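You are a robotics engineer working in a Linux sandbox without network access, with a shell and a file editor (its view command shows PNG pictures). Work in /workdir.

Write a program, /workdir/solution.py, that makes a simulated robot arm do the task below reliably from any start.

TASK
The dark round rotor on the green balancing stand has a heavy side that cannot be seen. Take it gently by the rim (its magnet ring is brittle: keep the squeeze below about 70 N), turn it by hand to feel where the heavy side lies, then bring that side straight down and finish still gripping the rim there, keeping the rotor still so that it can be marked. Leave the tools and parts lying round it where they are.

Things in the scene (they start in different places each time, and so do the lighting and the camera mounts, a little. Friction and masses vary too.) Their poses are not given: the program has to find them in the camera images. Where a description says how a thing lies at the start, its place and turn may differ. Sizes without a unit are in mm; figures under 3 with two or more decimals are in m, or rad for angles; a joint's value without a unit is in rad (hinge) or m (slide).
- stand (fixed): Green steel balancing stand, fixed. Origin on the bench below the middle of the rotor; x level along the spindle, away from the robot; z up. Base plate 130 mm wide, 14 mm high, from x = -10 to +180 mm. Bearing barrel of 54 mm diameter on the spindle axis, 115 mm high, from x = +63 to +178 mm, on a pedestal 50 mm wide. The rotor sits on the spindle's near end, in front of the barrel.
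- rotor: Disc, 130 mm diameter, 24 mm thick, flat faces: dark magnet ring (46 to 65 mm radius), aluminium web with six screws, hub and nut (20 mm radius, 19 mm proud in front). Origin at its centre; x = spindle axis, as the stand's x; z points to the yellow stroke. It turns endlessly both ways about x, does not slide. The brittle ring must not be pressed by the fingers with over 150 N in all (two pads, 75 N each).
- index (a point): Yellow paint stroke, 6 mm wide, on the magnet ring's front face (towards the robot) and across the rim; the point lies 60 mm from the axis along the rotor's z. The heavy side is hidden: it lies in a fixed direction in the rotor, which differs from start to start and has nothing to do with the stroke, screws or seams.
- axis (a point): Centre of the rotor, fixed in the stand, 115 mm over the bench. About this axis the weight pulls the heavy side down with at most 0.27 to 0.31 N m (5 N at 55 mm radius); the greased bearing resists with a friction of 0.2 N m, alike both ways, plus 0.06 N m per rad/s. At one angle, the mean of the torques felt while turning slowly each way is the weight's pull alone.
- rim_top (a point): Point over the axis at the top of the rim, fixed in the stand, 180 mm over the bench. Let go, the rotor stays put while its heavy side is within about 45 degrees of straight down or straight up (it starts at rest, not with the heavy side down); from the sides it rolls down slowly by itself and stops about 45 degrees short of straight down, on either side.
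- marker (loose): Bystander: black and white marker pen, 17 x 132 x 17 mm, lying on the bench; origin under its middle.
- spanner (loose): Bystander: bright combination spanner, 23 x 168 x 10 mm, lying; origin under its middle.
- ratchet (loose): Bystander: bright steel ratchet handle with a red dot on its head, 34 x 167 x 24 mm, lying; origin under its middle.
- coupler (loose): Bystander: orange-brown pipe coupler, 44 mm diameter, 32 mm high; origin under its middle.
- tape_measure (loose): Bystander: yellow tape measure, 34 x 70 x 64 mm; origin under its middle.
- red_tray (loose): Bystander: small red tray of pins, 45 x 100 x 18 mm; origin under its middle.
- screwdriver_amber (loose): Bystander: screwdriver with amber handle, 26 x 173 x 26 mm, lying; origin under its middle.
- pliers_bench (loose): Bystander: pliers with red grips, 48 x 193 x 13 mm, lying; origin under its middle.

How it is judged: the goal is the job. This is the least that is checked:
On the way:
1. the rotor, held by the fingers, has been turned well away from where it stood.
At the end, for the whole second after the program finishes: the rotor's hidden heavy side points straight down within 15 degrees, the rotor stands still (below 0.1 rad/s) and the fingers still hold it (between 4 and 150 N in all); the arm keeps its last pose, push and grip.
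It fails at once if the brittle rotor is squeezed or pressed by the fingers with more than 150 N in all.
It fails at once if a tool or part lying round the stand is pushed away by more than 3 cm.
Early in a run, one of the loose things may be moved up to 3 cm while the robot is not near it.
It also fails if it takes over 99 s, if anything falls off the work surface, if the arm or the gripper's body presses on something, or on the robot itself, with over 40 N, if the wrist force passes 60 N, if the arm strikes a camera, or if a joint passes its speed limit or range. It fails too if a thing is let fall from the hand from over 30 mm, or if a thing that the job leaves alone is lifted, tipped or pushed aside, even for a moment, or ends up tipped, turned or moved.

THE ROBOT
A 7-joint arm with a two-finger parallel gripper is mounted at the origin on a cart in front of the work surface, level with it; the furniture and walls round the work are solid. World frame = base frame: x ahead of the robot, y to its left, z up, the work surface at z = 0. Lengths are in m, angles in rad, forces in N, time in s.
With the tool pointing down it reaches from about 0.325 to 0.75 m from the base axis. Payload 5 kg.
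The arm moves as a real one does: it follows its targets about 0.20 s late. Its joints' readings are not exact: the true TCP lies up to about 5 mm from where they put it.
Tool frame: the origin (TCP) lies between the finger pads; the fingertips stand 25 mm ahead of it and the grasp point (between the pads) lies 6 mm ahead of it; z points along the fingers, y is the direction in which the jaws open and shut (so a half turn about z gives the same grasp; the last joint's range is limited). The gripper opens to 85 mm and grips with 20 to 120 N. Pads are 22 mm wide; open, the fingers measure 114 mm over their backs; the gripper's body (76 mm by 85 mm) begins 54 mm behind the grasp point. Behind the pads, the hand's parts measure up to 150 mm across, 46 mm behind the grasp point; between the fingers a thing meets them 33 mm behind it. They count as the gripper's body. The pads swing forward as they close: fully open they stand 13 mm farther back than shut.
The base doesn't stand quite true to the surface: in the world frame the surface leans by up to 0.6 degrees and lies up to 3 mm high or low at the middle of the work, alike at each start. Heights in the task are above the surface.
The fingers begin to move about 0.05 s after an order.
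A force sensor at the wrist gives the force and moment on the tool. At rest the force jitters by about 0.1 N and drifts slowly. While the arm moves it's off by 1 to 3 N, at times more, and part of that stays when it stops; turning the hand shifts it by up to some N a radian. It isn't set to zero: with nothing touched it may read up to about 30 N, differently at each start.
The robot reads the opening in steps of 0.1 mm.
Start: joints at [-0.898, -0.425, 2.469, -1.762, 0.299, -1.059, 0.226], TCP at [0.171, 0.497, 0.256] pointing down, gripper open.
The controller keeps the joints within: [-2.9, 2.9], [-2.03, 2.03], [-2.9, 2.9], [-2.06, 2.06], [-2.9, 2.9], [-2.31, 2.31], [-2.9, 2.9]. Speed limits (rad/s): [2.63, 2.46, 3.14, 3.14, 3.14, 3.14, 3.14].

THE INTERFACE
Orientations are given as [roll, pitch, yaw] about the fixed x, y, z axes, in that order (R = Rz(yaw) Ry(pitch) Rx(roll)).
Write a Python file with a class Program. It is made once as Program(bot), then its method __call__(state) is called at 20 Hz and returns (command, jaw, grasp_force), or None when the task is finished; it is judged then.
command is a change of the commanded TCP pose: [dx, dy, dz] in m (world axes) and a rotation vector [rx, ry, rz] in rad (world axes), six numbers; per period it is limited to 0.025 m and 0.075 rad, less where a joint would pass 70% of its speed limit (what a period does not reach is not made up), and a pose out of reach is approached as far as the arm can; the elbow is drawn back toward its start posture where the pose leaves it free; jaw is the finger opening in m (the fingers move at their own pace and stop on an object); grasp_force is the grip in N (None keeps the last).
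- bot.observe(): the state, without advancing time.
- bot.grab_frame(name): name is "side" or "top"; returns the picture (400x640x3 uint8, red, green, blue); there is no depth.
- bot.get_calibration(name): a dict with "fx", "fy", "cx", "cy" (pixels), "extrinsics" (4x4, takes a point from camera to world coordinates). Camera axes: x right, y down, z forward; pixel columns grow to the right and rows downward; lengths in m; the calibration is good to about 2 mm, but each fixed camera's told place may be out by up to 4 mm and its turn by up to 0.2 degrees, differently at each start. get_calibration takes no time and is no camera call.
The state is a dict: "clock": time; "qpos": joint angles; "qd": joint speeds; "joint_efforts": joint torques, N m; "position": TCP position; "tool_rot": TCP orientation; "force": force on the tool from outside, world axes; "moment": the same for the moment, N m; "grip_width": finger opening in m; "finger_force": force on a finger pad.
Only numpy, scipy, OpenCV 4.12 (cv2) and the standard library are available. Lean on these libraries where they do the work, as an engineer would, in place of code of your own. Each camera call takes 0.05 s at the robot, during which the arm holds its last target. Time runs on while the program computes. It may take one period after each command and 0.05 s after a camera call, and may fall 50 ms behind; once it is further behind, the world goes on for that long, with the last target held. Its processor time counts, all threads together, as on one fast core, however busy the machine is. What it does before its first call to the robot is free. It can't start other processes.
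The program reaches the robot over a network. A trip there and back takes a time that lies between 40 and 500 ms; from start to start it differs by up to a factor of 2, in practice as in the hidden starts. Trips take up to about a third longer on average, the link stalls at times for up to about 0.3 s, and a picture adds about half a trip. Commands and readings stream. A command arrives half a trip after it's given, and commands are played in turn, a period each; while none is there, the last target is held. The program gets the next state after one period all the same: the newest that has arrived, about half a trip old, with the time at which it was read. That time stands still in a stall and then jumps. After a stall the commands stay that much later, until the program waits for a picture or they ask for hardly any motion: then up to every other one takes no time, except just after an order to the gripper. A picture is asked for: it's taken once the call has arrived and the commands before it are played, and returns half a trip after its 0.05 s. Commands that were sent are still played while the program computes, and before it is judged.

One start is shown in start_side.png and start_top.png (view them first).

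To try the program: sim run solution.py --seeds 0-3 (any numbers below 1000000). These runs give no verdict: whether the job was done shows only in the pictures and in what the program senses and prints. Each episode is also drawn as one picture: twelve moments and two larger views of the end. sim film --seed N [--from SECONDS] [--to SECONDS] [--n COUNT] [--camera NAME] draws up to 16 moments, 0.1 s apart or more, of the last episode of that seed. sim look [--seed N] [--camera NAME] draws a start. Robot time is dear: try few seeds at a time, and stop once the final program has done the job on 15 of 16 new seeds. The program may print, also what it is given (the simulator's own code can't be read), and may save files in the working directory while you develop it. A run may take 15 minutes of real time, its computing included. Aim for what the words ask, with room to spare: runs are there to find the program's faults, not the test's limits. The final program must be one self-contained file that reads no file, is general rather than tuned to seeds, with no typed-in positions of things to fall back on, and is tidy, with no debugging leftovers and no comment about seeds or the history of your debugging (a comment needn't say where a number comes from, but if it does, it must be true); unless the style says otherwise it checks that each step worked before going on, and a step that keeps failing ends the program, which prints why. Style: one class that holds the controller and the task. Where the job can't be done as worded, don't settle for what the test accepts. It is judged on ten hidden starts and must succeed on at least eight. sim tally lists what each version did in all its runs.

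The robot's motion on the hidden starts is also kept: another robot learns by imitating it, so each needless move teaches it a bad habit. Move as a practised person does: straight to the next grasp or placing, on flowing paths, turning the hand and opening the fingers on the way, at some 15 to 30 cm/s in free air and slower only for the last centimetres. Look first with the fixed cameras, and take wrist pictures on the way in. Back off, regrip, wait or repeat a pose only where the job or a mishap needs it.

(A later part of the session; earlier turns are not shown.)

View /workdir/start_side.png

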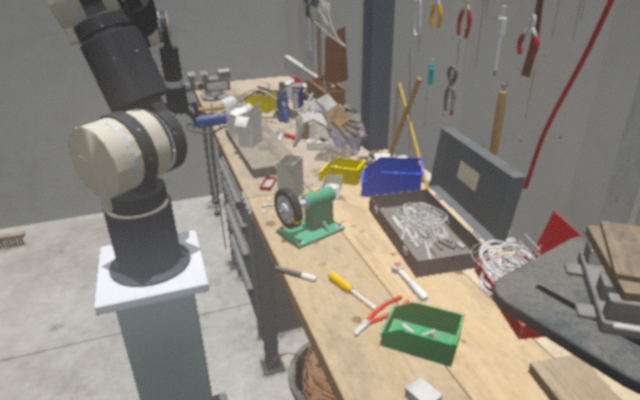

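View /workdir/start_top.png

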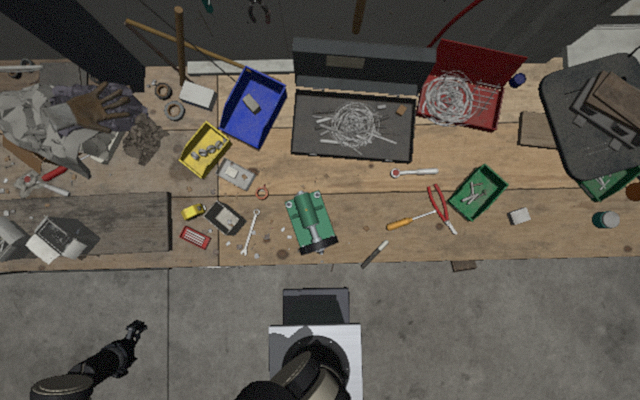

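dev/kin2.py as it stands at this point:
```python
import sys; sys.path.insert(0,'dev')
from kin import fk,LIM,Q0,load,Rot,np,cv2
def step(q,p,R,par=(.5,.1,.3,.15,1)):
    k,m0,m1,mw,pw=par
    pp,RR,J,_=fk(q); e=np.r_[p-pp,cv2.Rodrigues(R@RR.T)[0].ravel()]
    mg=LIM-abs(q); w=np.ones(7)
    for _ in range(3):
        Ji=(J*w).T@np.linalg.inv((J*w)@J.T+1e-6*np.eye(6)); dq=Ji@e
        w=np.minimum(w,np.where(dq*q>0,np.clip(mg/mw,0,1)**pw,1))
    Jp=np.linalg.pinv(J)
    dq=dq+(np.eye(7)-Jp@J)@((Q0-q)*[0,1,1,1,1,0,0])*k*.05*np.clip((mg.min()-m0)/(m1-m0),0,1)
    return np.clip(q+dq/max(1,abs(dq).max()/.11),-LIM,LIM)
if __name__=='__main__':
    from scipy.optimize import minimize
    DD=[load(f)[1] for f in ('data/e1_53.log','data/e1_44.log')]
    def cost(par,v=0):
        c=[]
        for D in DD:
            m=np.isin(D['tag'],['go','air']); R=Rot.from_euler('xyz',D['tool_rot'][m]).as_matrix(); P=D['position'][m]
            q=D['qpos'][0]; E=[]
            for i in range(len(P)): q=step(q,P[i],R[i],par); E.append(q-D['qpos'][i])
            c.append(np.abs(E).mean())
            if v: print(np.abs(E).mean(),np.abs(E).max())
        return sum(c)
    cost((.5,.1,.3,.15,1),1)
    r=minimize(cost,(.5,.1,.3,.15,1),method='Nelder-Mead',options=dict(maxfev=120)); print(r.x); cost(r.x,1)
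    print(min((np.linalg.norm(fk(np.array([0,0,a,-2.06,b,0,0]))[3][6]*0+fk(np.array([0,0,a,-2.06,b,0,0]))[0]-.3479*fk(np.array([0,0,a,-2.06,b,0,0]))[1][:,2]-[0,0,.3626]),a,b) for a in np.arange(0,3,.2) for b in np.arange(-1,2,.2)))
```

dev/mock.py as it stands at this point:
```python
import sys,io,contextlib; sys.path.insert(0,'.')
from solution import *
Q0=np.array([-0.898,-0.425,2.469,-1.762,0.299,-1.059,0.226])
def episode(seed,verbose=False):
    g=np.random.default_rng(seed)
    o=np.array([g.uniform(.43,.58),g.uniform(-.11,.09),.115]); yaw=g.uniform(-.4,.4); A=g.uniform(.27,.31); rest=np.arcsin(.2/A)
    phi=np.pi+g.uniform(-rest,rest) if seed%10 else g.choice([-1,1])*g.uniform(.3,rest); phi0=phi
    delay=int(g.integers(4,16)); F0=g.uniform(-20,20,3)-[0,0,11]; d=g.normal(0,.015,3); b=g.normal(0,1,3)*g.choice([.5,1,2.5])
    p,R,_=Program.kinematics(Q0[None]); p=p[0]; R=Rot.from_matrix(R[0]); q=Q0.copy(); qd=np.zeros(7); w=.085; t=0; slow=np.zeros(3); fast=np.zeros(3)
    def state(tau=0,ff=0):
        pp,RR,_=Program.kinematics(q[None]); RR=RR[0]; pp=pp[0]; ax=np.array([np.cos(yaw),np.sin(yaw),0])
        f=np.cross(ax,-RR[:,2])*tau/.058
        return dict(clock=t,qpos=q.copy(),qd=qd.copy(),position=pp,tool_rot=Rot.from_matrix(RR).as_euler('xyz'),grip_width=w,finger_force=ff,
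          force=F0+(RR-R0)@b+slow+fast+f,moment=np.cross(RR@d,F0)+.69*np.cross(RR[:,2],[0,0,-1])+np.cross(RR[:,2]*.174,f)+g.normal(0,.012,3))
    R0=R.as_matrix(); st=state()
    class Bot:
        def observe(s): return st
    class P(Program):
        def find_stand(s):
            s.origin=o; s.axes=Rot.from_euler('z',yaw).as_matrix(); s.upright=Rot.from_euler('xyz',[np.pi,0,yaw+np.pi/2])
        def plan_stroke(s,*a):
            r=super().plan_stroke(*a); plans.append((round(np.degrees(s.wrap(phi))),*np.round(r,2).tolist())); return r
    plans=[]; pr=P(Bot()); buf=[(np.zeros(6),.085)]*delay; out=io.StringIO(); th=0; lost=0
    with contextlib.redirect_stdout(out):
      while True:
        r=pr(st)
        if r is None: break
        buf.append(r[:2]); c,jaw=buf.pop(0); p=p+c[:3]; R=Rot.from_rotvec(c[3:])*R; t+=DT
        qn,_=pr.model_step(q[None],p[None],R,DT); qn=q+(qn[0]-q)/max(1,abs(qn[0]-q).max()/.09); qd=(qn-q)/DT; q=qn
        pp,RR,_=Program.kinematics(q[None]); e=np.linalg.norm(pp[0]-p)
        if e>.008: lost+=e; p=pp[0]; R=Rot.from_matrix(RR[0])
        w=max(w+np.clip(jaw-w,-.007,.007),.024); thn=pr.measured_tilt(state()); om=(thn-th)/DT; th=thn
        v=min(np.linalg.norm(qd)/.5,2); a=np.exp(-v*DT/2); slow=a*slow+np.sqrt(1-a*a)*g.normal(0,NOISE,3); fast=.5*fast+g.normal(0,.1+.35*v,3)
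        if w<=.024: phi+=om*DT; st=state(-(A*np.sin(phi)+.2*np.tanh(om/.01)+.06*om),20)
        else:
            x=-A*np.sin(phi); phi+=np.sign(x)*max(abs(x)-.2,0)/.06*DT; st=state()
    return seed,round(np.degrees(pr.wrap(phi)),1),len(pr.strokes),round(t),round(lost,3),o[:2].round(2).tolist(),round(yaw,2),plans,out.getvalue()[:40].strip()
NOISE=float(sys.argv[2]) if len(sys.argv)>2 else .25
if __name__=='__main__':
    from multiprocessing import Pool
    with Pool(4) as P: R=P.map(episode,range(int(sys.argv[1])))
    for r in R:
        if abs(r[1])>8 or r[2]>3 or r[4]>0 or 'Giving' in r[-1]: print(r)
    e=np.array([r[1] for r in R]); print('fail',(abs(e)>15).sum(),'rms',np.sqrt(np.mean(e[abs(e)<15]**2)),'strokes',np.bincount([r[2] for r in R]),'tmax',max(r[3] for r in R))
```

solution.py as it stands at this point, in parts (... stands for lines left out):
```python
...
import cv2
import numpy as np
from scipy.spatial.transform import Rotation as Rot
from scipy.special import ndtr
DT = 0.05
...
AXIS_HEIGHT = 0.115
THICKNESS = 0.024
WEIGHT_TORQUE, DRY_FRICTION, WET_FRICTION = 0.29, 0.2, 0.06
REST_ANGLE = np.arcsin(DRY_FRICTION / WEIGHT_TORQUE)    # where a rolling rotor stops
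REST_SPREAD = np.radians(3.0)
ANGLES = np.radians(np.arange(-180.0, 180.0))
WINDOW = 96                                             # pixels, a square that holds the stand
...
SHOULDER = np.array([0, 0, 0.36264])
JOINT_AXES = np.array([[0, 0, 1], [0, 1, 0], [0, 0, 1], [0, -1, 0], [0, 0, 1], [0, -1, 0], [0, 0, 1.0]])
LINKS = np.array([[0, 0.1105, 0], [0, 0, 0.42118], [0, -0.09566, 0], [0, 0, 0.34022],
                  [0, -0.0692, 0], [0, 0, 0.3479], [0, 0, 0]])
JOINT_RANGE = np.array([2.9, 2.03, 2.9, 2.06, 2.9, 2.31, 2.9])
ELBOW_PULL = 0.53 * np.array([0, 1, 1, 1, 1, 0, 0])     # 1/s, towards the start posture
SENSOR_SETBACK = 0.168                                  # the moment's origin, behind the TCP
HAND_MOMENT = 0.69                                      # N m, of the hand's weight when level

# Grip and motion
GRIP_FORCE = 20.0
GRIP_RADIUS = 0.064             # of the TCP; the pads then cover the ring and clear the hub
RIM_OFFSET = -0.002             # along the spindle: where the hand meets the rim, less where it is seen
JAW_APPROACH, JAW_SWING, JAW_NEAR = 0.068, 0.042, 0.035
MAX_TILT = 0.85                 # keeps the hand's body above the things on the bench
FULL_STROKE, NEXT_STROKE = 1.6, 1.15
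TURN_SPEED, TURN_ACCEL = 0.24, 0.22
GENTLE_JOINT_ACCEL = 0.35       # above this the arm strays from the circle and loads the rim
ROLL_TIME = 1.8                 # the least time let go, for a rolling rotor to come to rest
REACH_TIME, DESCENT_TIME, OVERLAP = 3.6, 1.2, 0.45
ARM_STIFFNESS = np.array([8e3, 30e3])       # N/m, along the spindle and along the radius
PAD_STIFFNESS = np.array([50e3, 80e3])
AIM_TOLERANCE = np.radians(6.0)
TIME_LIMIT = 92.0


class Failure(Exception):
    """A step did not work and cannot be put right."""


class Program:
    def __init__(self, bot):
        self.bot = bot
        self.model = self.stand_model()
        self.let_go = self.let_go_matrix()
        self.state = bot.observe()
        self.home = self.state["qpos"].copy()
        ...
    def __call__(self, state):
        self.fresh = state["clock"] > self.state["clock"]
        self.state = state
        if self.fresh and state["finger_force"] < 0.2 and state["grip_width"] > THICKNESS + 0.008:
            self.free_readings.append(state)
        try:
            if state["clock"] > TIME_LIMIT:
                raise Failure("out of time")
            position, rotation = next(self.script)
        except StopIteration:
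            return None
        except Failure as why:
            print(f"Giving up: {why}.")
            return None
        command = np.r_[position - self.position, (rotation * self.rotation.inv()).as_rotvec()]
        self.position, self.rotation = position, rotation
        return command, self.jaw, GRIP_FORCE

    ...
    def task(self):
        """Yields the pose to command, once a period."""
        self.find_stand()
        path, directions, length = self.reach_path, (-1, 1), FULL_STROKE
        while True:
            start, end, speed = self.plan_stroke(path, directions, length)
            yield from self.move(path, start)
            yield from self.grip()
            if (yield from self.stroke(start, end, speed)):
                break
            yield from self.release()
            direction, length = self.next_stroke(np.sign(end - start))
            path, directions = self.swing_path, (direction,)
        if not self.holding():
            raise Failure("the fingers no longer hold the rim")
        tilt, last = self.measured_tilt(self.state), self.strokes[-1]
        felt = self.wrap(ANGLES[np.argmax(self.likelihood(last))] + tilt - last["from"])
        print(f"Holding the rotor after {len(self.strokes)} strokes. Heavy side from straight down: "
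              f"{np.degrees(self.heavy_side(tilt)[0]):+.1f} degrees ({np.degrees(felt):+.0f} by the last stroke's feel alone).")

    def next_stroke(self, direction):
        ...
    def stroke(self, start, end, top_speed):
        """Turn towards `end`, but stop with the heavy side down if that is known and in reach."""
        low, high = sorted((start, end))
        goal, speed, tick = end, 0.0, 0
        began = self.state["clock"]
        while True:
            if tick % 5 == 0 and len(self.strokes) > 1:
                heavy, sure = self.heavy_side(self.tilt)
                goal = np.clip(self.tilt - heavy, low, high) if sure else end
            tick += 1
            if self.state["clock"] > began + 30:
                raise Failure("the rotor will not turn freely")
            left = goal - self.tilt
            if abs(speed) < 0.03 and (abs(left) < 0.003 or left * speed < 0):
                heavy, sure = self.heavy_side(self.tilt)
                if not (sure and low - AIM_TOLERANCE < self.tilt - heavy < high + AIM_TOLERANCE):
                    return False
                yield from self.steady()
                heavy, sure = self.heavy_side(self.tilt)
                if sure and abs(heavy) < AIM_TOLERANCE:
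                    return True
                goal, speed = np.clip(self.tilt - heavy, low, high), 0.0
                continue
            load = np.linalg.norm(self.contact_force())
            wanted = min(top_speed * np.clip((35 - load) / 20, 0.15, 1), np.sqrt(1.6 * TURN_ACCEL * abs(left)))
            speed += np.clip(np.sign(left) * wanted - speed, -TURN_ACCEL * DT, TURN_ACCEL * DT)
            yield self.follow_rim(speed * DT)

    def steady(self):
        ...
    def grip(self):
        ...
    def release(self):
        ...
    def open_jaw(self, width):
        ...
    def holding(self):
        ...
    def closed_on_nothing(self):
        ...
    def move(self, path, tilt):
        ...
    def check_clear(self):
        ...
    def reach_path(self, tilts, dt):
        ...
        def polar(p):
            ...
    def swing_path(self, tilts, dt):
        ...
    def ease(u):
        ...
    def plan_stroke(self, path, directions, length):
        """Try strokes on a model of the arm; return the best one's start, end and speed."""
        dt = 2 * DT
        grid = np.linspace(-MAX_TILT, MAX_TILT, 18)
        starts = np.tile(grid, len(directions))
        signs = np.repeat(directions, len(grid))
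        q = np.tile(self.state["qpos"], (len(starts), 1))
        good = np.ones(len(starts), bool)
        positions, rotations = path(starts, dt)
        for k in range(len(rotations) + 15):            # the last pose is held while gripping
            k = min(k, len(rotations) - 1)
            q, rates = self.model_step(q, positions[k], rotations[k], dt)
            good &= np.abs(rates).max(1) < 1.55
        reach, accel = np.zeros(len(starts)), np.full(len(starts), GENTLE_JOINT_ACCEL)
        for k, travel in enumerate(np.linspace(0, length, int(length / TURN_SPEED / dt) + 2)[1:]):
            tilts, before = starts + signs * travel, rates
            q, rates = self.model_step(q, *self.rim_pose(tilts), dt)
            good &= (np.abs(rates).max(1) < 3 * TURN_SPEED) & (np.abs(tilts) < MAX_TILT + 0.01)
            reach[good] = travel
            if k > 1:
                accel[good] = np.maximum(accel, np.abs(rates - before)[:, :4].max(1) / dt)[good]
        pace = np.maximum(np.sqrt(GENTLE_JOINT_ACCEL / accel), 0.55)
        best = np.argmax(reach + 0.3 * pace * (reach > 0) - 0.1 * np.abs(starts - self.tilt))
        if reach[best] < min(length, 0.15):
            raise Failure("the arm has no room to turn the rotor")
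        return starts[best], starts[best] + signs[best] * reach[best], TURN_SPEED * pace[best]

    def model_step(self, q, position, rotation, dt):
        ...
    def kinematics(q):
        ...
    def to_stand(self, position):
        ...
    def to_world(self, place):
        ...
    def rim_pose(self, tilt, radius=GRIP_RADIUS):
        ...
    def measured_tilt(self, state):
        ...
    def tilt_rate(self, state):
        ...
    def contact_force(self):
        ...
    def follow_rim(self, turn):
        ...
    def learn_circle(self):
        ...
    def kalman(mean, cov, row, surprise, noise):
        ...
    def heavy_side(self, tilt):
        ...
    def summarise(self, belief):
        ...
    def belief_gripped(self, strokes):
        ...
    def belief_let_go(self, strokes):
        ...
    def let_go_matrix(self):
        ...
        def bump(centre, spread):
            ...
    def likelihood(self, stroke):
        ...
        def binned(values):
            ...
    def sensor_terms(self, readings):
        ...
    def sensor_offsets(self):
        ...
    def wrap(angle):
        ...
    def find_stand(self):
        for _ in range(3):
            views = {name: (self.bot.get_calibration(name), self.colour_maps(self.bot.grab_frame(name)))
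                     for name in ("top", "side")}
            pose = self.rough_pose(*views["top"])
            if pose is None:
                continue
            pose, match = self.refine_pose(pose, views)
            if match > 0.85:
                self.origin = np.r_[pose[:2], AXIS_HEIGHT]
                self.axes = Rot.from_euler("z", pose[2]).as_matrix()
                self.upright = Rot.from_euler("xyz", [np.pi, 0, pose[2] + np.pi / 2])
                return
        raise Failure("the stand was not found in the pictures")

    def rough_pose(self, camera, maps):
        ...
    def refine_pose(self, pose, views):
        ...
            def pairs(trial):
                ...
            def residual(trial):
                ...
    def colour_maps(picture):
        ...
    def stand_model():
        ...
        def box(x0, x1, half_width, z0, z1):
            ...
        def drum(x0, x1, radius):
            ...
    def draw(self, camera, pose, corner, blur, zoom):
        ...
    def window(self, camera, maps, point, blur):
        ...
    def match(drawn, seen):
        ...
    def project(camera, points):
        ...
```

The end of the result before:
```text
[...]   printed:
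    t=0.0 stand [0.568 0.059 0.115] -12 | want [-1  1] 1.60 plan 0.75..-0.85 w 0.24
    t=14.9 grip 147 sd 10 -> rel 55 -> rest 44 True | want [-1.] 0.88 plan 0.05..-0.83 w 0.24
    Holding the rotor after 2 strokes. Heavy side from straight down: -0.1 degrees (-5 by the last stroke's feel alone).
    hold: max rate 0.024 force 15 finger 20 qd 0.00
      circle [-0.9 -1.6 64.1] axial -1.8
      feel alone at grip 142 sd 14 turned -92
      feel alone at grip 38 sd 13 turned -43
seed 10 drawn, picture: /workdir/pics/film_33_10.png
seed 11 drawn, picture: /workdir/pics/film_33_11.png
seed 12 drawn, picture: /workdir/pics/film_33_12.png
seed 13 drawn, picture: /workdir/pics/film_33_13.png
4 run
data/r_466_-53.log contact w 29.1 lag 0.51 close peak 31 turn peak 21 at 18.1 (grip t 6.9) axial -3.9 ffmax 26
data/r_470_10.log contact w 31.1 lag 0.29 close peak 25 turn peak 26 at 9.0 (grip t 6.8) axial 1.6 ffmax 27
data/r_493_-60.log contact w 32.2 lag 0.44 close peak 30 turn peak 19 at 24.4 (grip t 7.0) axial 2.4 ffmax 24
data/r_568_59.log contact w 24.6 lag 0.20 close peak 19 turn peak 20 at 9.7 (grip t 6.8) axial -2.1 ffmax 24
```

```bash
cd /workdir; python3 - <<'E'
s=open('solution.py').read()
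def rep(a,b):
    global s
    assert s.count(a)==1,a
    s=s.replace(a,b)
rep("RIM_OFFSET = -0.002             # along the spindle: where the hand meets the rim, less where it is seen","RIM_OFFSET = -0.0015            # along the spindle: on average the rim is met this far from where it is seen")
rep("if match > 0.85:","if match > 0.8:")
rep('''class Failure(Exception):
    """A step did not work and cannot be put right."""


''','')
s=s.replace("raise Failure(","raise RuntimeError(").replace("except Failure as why","except RuntimeError as why")
rep('''"""Yields the pose to command, once a period."""''','''"""Yields the pose to command, once a period; a step that fails raises RuntimeError."""''')
rep('''"""Turn towards `end`, but stop with the heavy side down if that is known and in reach."""''','''"""Turn towards `end`, but stop with the heavy side down if that is known and in reach.

        Returns whether it is down.  The first stroke is for feeling and runs its whole length.
        """''')
open('solution.py','w').write(s)
E
sed -n 1,260p solution.py; OMP_NUM_THREADS=1 python3 dev/mock.py 160 0.35
```

View /workdir/pics/film_33_10.png

```text
"""Feel for the heavy side of a rotor on a balancing stand, turn it down and hold it there.

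The fingers pinch the two faces of the rim, pointing at the spindle, and the hand turns with
the rotor.  The wrist cannot make half a turn, so the job takes two or more strokes.  Where the
heavy side lies is kept as a probability over the circle, fed by the torque felt in each stroke
and by what the rotor is known to do while it is let go between strokes.

Angles about the spindle are right-handed about the stand's x: the hand's "tilt" is zero when
it points straight down, and so is the heavy side's angle.
"""
import cv2
import numpy as np
from scipy.spatial.transform import Rotation as Rot
from scipy.special import ndtr

DT = 0.05

# Stand and rotor
AXIS_HEIGHT = 0.115
THICKNESS = 0.024
WEIGHT_TORQUE, DRY_FRICTION, WET_FRICTION = 0.29, 0.2, 0.06
REST_ANGLE = np.arcsin(DRY_FRICTION / WEIGHT_TORQUE)    # where a rolling rotor stops
REST_SPREAD = np.radians(3.0)
ANGLES = np.radians(np.arange(-180.0, 180.0))
WINDOW = 96                                             # pixels, a square that holds the stand

# Arm: joint axes, the link after each joint, and how its controller spends the spare joint
SHOULDER = np.array([0, 0, 0.36264])
JOINT_AXES = np.array([[0, 0, 1], [0, 1, 0], [0, 0, 1], [0, -1, 0], [0, 0, 1], [0, -1, 0], [0, 0, 1.0]])
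LINKS = np.array([[0, 0.1105, 0], [0, 0, 0.42118], [0, -0.09566, 0], [0, 0, 0.34022],
                  [0, -0.0692, 0], [0, 0, 0.3479], [0, 0, 0]])
JOINT_RANGE = np.array([2.9, 2.03, 2.9, 2.06, 2.9, 2.31, 2.9])
ELBOW_PULL = 0.53 * np.array([0, 1, 1, 1, 1, 0, 0])     # 1/s, towards the start posture
SENSOR_SETBACK = 0.168                                  # the moment's origin, behind the TCP
HAND_MOMENT = 0.69                                      # N m, of the hand's weight when level

# Grip and motion
GRIP_FORCE = 20.0
GRIP_RADIUS = 0.064             # of the TCP; the pads then cover the ring and clear the hub
RIM_OFFSET = -0.0015            # along the spindle: on average the rim is met this far from where it is seen
JAW_APPROACH, JAW_SWING, JAW_NEAR = 0.068, 0.042, 0.035
MAX_TILT = 0.85                 # keeps the hand's body above the things on the bench
FULL_STROKE, NEXT_STROKE = 1.6, 1.15
TURN_SPEED, TURN_ACCEL = 0.24, 0.22
GENTLE_JOINT_ACCEL = 0.35       # above this the arm strays from the circle and loads the rim
ROLL_TIME = 1.8                 # the least time let go, for a rolling rotor to come to rest
REACH_TIME, DESCENT_TIME, OVERLAP = 3.6, 1.2, 0.45
ARM_STIFFNESS = np.array([8e3, 30e3])       # N/m, along the spindle and along the radius
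PAD_STIFFNESS = np.array([50e3, 80e3])
AIM_TOLERANCE = np.radians(6.0)
TIME_LIMIT = 92.0


class Program:
    def __init__(self, bot):
        self.bot = bot
        self.model = self.stand_model()
        self.let_go = self.let_go_matrix()
        self.state = bot.observe()
        self.home = self.state["qpos"].copy()
        self.position = self.state["position"].copy()           # the commanded pose
        self.rotation = Rot.from_euler("xyz", self.state["tool_rot"])
        self.jaw = JAW_APPROACH
        self.tilt = 0.0
        self.fresh = False
        self.free_readings = [self.state]
        self.strokes = []
        self.force_zero = np.zeros(3)
        self.relief = np.zeros(2)                               # give along the spindle and the radius
        self.origin = self.axes = self.upright = None           # the stand's frame; the hand at no tilt
        # The TCP's circle in the stand frame, with covariances: (centre y, centre z, radius)
        # and its plane, x = a + b y + c z.  Both are learnt while turning.
        self.circle = np.array([0.0, 0.0, GRIP_RADIUS])
        self.circle_cov = np.diag([0.004, 0.004, 0.004]) ** 2
        self.plane = np.array([RIM_OFFSET, 0.0, 0.0])
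        self.plane_cov = np.diag([0.004, 0.02, 0.02]) ** 2
        self.script = self.task()

    def __call__(self, state):
        self.fresh = state["clock"] > self.state["clock"]
        self.state = state
        if self.fresh and state["finger_force"] < 0.2 and state["grip_width"] > THICKNESS + 0.008:
            self.free_readings.append(state)
        try:
            if state["clock"] > TIME_LIMIT:
                raise RuntimeError("out of time")
            position, rotation = next(self.script)
        except StopIteration:
            return None
        except RuntimeError as why:
            print(f"Giving up: {why}.")
            return None
        command = np.r_[position - self.position, (rotation * self.rotation.inv()).as_rotvec()]
        self.position, self.rotation = position, rotation
        return command, self.jaw, GRIP_FORCE

    # ---------------------------------------------------------------- the task

    def task(self):
        """Yields the pose to command, once a period; a step that fails raises RuntimeError."""
        self.find_stand()
        path, directions, length = self.reach_path, (-1, 1), FULL_STROKE
        while True:
            start, end, speed = self.plan_stroke(path, directions, length)
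            yield from self.move(path, start)
            yield from self.grip()
            if (yield from self.stroke(start, end, speed)):
                break
            yield from self.release()
            direction, length = self.next_stroke(np.sign(end - start))
            path, directions = self.swing_path, (direction,)
        if not self.holding():
            raise RuntimeError("the fingers no longer hold the rim")
        tilt, last = self.measured_tilt(self.state), self.strokes[-1]
        felt = self.wrap(ANGLES[np.argmax(self.likelihood(last))] + tilt - last["from"])
        print(f"Holding the rotor after {len(self.strokes)} strokes. Heavy side from straight down: "
              f"{np.degrees(self.heavy_side(tilt)[0]):+.1f} degrees ({np.degrees(felt):+.0f} by the last stroke's feel alone).")

    def next_stroke(self, direction):
        """Direction and length of the stroke that is wanted after letting go."""
        belief = self.belief_let_go(self.strokes)
        heavy, sure = self.summarise(belief)
        if abs(heavy) < np.pi / 2:
            direction = -np.sign(heavy)
            if sure:
                return direction, abs(heavy) + 0.12
        return direction, NEXT_STROKE

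    def stroke(self, start, end, top_speed):
        """Turn towards `end`, but stop with the heavy side down if that is known and in reach.

        Returns whether it is down.  The first stroke is for feeling and runs its whole length.
        """
        low, high = sorted((start, end))
        goal, speed, tick = end, 0.0, 0
        began = self.state["clock"]
        while True:
            if tick % 5 == 0 and len(self.strokes) > 1:
                heavy, sure = self.heavy_side(self.tilt)
                goal = np.clip(self.tilt - heavy, low, high) if sure else end
            tick += 1
            if self.state["clock"] > began + 30:
                raise RuntimeError("the rotor will not turn freely")
            left = goal - self.tilt
            if abs(speed) < 0.03 and (abs(left) < 0.003 or left * speed < 0):
                heavy, sure = self.heavy_side(self.tilt)
                if not (sure and low - AIM_TOLERANCE < self.tilt - heavy < high + AIM_TOLERANCE):
                    return False
                yield from self.steady()
                heavy, sure = self.heavy_side(self.tilt)
                if sure and abs(heavy) < AIM_TOLERANCE:
                    return True
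                goal, speed = np.clip(self.tilt - heavy, low, high), 0.0
                continue
            load = np.linalg.norm(self.contact_force())
            wanted = min(top_speed * np.clip((35 - load) / 20, 0.15, 1), np.sqrt(1.6 * TURN_ACCEL * abs(left)))
            speed += np.clip(np.sign(left) * wanted - speed, -TURN_ACCEL * DT, TURN_ACCEL * DT)
            yield self.follow_rim(speed * DT)

    def steady(self):
        """Stay on the rim until the arm has caught up with its commands."""
        calm = 0
        for _ in range(60):
            yield self.follow_rim(0.0)
            arrived = abs(self.measured_tilt(self.state) - self.tilt) < 0.015
            calm = calm + self.fresh if arrived and abs(self.tilt_rate(self.state)) < 0.03 else 0
            if calm == 4:
                return
        self.tilt = self.measured_tilt(self.state)
        self.rotation = self.rim_pose(self.tilt)[1]

    def grip(self):
        """Close slowly; whichever finger lands first shows where the middle of the rim is."""
        for _ in range(3):
            self.force_zero = np.mean([s["force"] for s in self.free_readings[-8:]], axis=0)
            place = self.to_stand(self.position)
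            middle, held = place[0], 0
            for _ in range(80):
                closing = 0.05 if self.jaw > JAW_NEAR else 0.02 if self.strokes else 0.009
                self.jaw = max(self.jaw - closing * DT, 0.0)
                push = self.contact_force()[0]
                if abs(push) > 2:
                    gap = max(self.state["grip_width"] - THICKNESS, 0) / 2
                    middle = self.to_stand(self.state["position"])[0] + np.sign(push) * gap + push / PAD_STIFFNESS[0]
                place[0] += np.clip(middle - place[0], -0.001, 0.001)
                yield self.to_world(place), self.rotation
                held = held + 1 if self.holding() else 0
                if held == 3 or self.closed_on_nothing():
                    break
            if self.holding():
                self.jaw = 0.0
                self.plane[0] += place[0] - self.plane @ np.r_[1, place[1:]]
                self.plane_cov[0, 0] += 0.002 ** 2
                self.circle_cov[2, 2] += 0.004 ** 2
                self.relief = np.zeros(2)
                self.strokes.append({"from": self.measured_tilt(self.state), "readings": []})
                return
            yield from self.open_jaw(JAW_APPROACH)
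        raise RuntimeError("the fingers did not close on the rim")

    def release(self):
        yield from self.open_jaw(JAW_SWING)
        self.strokes[-1]["to"] = self.measured_tilt(self.state)

    def open_jaw(self, width):
        self.jaw = width
        for _ in range(50):
            yield self.position, self.rotation
            if self.state["grip_width"] > width - 0.002:
                return
        raise RuntimeError("the fingers did not open")

    def holding(self):
        return abs(self.state["grip_width"] - THICKNESS) < 0.001 and self.state["finger_force"] > 8

    def closed_on_nothing(self):
        return self.state["grip_width"] < THICKNESS - 0.004

    # ---------------------------------------------------------------- moving in free air

    def move(self, path, tilt):
        """Run a path to the rim and check the arrival; travel the arm has dropped is made up."""
        for _ in range(3):
            positions, rotations = path(np.array([tilt]), DT)
            for position, rotation in zip(positions, rotations):
                self.check_clear()
                yield position[0], rotation[0]
            self.tilt = tilt
            for _ in range(40):
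                self.check_clear()
                error = (self.state["position"] - self.position) @ self.axes
                if abs(error[0]) < 0.002:
                    self.jaw = max(self.jaw - 0.05 * DT, JAW_NEAR)
                yield self.position, self.rotation
                if np.linalg.norm(error) < 0.0015 and abs(self.measured_tilt(self.state) - tilt) < 0.01:
                    return
            self.position = self.state["position"].copy()
            self.rotation = Rot.from_euler("xyz", self.state["tool_rot"])
            self.tilt = self.measured_tilt(self.state)
            path = self.swing_path
        raise RuntimeError("the arm cannot reach the rim")

    def check_clear(self):
        if self.state["finger_force"] < 0.2 and np.linalg.norm(self.state["force"] - self.free_readings[0]["force"]) > 25:
            raise RuntimeError("the hand met something on its way")

    def reach_path(self, tilts, dt):
        """Poses [time][tilt] from the start, in an arc round the base and down over the rim."""
        def polar(p):
            return np.stack([np.hypot(p[..., 0], p[..., 1]), np.arctan2(p[..., 1], p[..., 0]), p[..., 2]], -1)

        goal, rotation = self.rim_pose(tilts)
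        above = self.rim_pose(tilts, GRIP_RADIUS + 0.075)[0]
        above[:, 2] = np.maximum(above[:, 2], AXIS_HEIGHT + 0.135)
        times = np.arange(dt, REACH_TIME - OVERLAP + DESCENT_TIME + dt, dt)
        u = self.ease(times / REACH_TIME)[:, None, None]
        down = self.ease((times - REACH_TIME + OVERLAP) / DESCENT_TIME)[:, None, None]
        bulge = 4 * u * (1 - u) * [0.07, 0, 0.05]
        r, bearing, z = np.moveaxis((1 - u) * polar(self.position) + u * polar(above) + bulge, -1, 0)
        positions = np.stack([r * np.cos(bearing), r * np.sin(bearing), z], -1) + down * (goal - above)
(34, np.float64(0.5), 4, 30, 0, [0.43, 0.06], -0.21, [(179, -0.85, -0.25, 0.24), (-147, -0.85, -0.25, 0.24), (-102, -0.85, -0.25, 0.24), (-8, -0.55, -0.27, 0.24)], 'Holding the rotor after 4 strokes. Heavy')
(69, np.float64(-1.4), 2, 29, np.float64(0.008), [0.52, -0.0], 0.29, [(178, 0.75, -0.85, 0.19), (73, 0.05, -0.83, 0.24)], 'Holding the rotor after 2 strokes. Heavy')
(73, np.float64(-2.0), 4, 40, 0, [0.5, -0.05], -0.19, [(157, 0.75, -0.85, 0.2), (55, 0.05, -0.83, 0.24), (-10, 0.35, -0.8, 0.24), (-34, -0.25, 0.4, 0.24)], 'Holding the rotor after 4 strokes. Heavy')
(74, np.float64(-1.5), 4, 40, 0, [0.56, -0.01], 0.14, [(-175, 0.65, -0.85, 0.23), (86, 0.05, -0.83, 0.24), (-8, 0.35, -0.8, 0.24), (-8, 0.25, 0.49, 0.24)], 'Holding the rotor after 4 strokes. Heavy')
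(97, np.float64(-2.5), 2, 28, np.float64(0.008), [0.53, -0.02], 0.02, [(154, 0.75, -0.85, 0.2), (53, 0.05, -0.83, 0.24)], 'Holding the rotor after 2 strokes. Heavy')
(101, np.float64(-102.2), 1, 19, np.float64(0.081), [0.57, -0.04], 0.23, [(162, -0.85, 0.65, 0.13)], 'Giving up: the arm has no room to turn t')
(125, np.float64(1.9), 2, 27, np.float64(0.008), [0.56, -0.01], -0.09, [(143, 0.75, -0.85, 0.21), (49, 0.05, -0.83, 0.24)], 'Holding the rotor after 2 strokes. Heavy')
(137, np.float64(-0.3), 2, 27, np.float64(0.008), [0.56, -0.05], -0.06, [(177, 0.65, -0.85, 0.2), (78, 0.05, -0.83, 0.24)], 'Holding the rotor after 2 strokes. Heavy')
(142, np.float64(-8.9), 2, 28, 0, [0.43, -0.09], 0.12, [(-158, 0.65, -0.85, 0.13), (103, 0.15, -0.73, 0.24)], 'Holding the rotor after 2 strokes. Heavy')
(147, np.float64(-0.5), 2, 28, np.float64(0.008), [0.58, 0.05], 0.11, [(-156, 0.75, -0.85, 0.24), (101, 0.05, -0.83, 0.24)], 'Holding the rotor after 2 strokes. Heavy')
fail 1 rms 2.5738036849777473 strokes [  0   1 143  13   3] tmax 40
```

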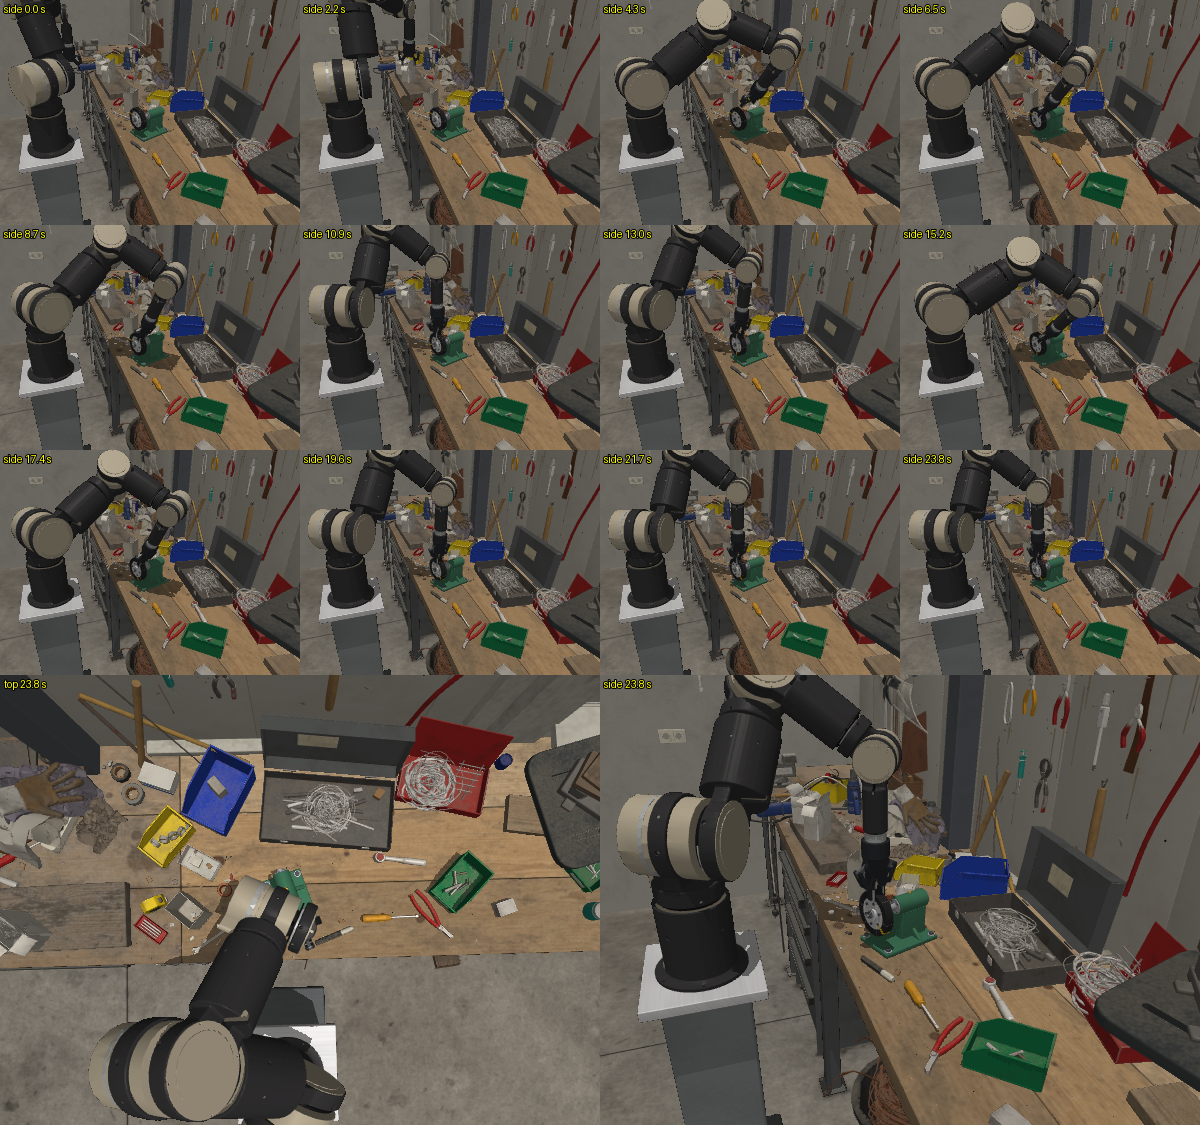

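```bash
cd /workdir; python3 - <<'E'
s=open('solution.py').read()
def rep(a,b):
    global s
    assert s.count(a)==1,a
    s=s.replace(a,b)
rep('''            good &= (np.abs(rates).max(1) < 3 * TURN_SPEED) & (np.abs(tilts) < MAX_TILT + 0.01)
''','''            jamming = (JOINT_RANGE - np.abs(q) < STOP_MARGIN) & (rates * np.sign(q) > 0.02)
            good &= (np.abs(rates).max(1) < 3 * TURN_SPEED) & (np.abs(tilts) < MAX_TILT + 0.01) & ~jamming.any(1)
''')
rep("ELBOW_PULL =","STOP_MARGIN = np.array([0.1, 0.1, 0.08, 0, 0.1, 0.1, 0.02])     # not to be entered while gripping\nELBOW_PULL =")
open('solution.py','w').write(s)
s=open('dev/mock.py').read()
rep("qn,_=pr.model_step(q[None],p[None],R,DT); qn=q+(qn[0]-q)/max(1,abs(qn[0]-q).max()/.09);","qn=kin2.step(q,p,R.as_matrix(),par); qn=kin2.step(qn,p,R.as_matrix(),(0,)+par[1:]); qn=q+(qn-q)/max(1,abs(qn-q).max()/.09);")
rep("    plans=[];","    par=(g.uniform(.45,.6),g.uniform(.1,.17),.29,g.uniform(.14,.22),g.uniform(.45,1.)); worst=0\n    plans=[];")
rep("from solution import *","from solution import *\nsys.path.insert(0,'dev'); import kin2")
rep("e>.008","e>.001")
open('dev/mock.py','w').write(s)
E
OMP_NUM_THREADS=1 python3 dev/mock.py 240 0.3
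python3 - <<'E'
import sys,glob,pickle; sys.path.insert(0,'/workdir')
from solution import *
T=[]
for f in sorted(glob.glob('/workdir/data/s*.pkl')):
    d=pickle.load(open(f,'rb')); c=d['side_cal']; u=Program.project(c,np.array([.515,.231,.1])).astype(int)
    im=cv2.resize(d['side'][u[1]-45:u[1]+35,u[0]-30:u[0]+30,::-1],None,fx=4,fy=4,interpolation=cv2.INTER_CUBIC)
    for z in (0,.15,.2):
        v=(Program.project(c,np.array([.515,.231,z]))-u+[30,45]+.5)*4; cv2.circle(im,tuple(v.astype(int)),3,(0,0,255),-1)
    T.append(im)
cv2.imwrite('/workdir/pics/crop.png',np.vstack([np.hstack(T[:8]),np.hstack(T[8:])]))
E
```

View /workdir/pics/crop.png

```text
(34, np.float64(1.8), 4, 30, np.float64(0.001), [0.43, 0.06], -0.21, [(179, -0.85, -0.25, 0.24), (-147, -0.85, -0.25, 0.24), (-101, -0.85, -0.23, 0.24), (-7, -0.55, -0.28, 0.24)], 'Holding the rotor after 4 strokes. Heavy')
(56, np.float64(2.2), 5, 55, 0, [0.54, -0.11], 0.38, [(-176, 0.45, -0.51, 0.19), (124, 0.55, -0.6, 0.13), (-24, -0.85, 0.3, 0.22), (42, 0.55, -0.6, 0.13), (-24, -0.55, 0.05, 0.24)], 'Holding the rotor after 5 strokes. Heavy')
(103, np.float64(-2.3), 2, 24, np.float64(0.001), [0.48, -0.07], -0.25, [(-151, 0.75, -0.85, 0.2), (107, 0.05, -0.83, 0.24)], 'Holding the rotor after 2 strokes. Heavy')
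(130, np.float64(-1.8), 2, 25, np.float64(0.001), [0.5, -0.09], -0.16, [(30, 0.65, -0.85, 0.19), (-52, -0.85, 0.03, 0.24)], 'Holding the rotor after 2 strokes. Heavy')
(144, np.float64(-4.4), 6, 58, 0, [0.55, -0.1], -0.16, [(161, 0.55, -0.86, 0.22), (71, 0.05, -0.83, 0.24), (-3, 0.35, -0.8, 0.24), (-45, -0.85, 0.2, 0.24), (15, 0.35, -0.8, 0.24), (-49, -0.75, 0.12, 0.24)], 'Holding the rotor after 6 strokes. Heavy')
(150, np.float64(2.9), 4, 40, 0, [0.43, 0.08], 0.23, [(37, 0.85, 0.18, 0.24), (-1, -0.45, 0.7, 0.24), (58, 0.15, -0.86, 0.13), (-13, -0.85, -0.42, 0.24)], 'Holding the rotor after 4 strokes. Heavy')
(156, np.float64(3.4), 2, 27, np.float64(0.002), [0.45, -0.11], -0.32, [(157, 0.65, -0.85, 0.22), (63, 0.05, -0.83, 0.24)], 'Holding the rotor after 2 strokes. Heavy')
(214, np.float64(-2.4), 4, 33, 0, [0.44, -0.03], -0.36, [(177, -0.25, -0.85, 0.24), (143, -0.25, -0.85, 0.24), (95, -0.25, -0.85, 0.24), (7, -0.55, -0.83, 0.24)], 'Holding the rotor after 4 strokes. Heavy')
(239, np.float64(177.7), 1, 23, np.float64(0.014), [0.43, -0.06], 0.17, [(-145, 0.65, 0.01, 0.22), (178, 0.85, -0.3, 0.24)], 'Giving up: the arm cannot reach the rim.')
fail 1 rms 2.3307387447404544 strokes [  0   1 211  23   3   1   1] tmax 58
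```

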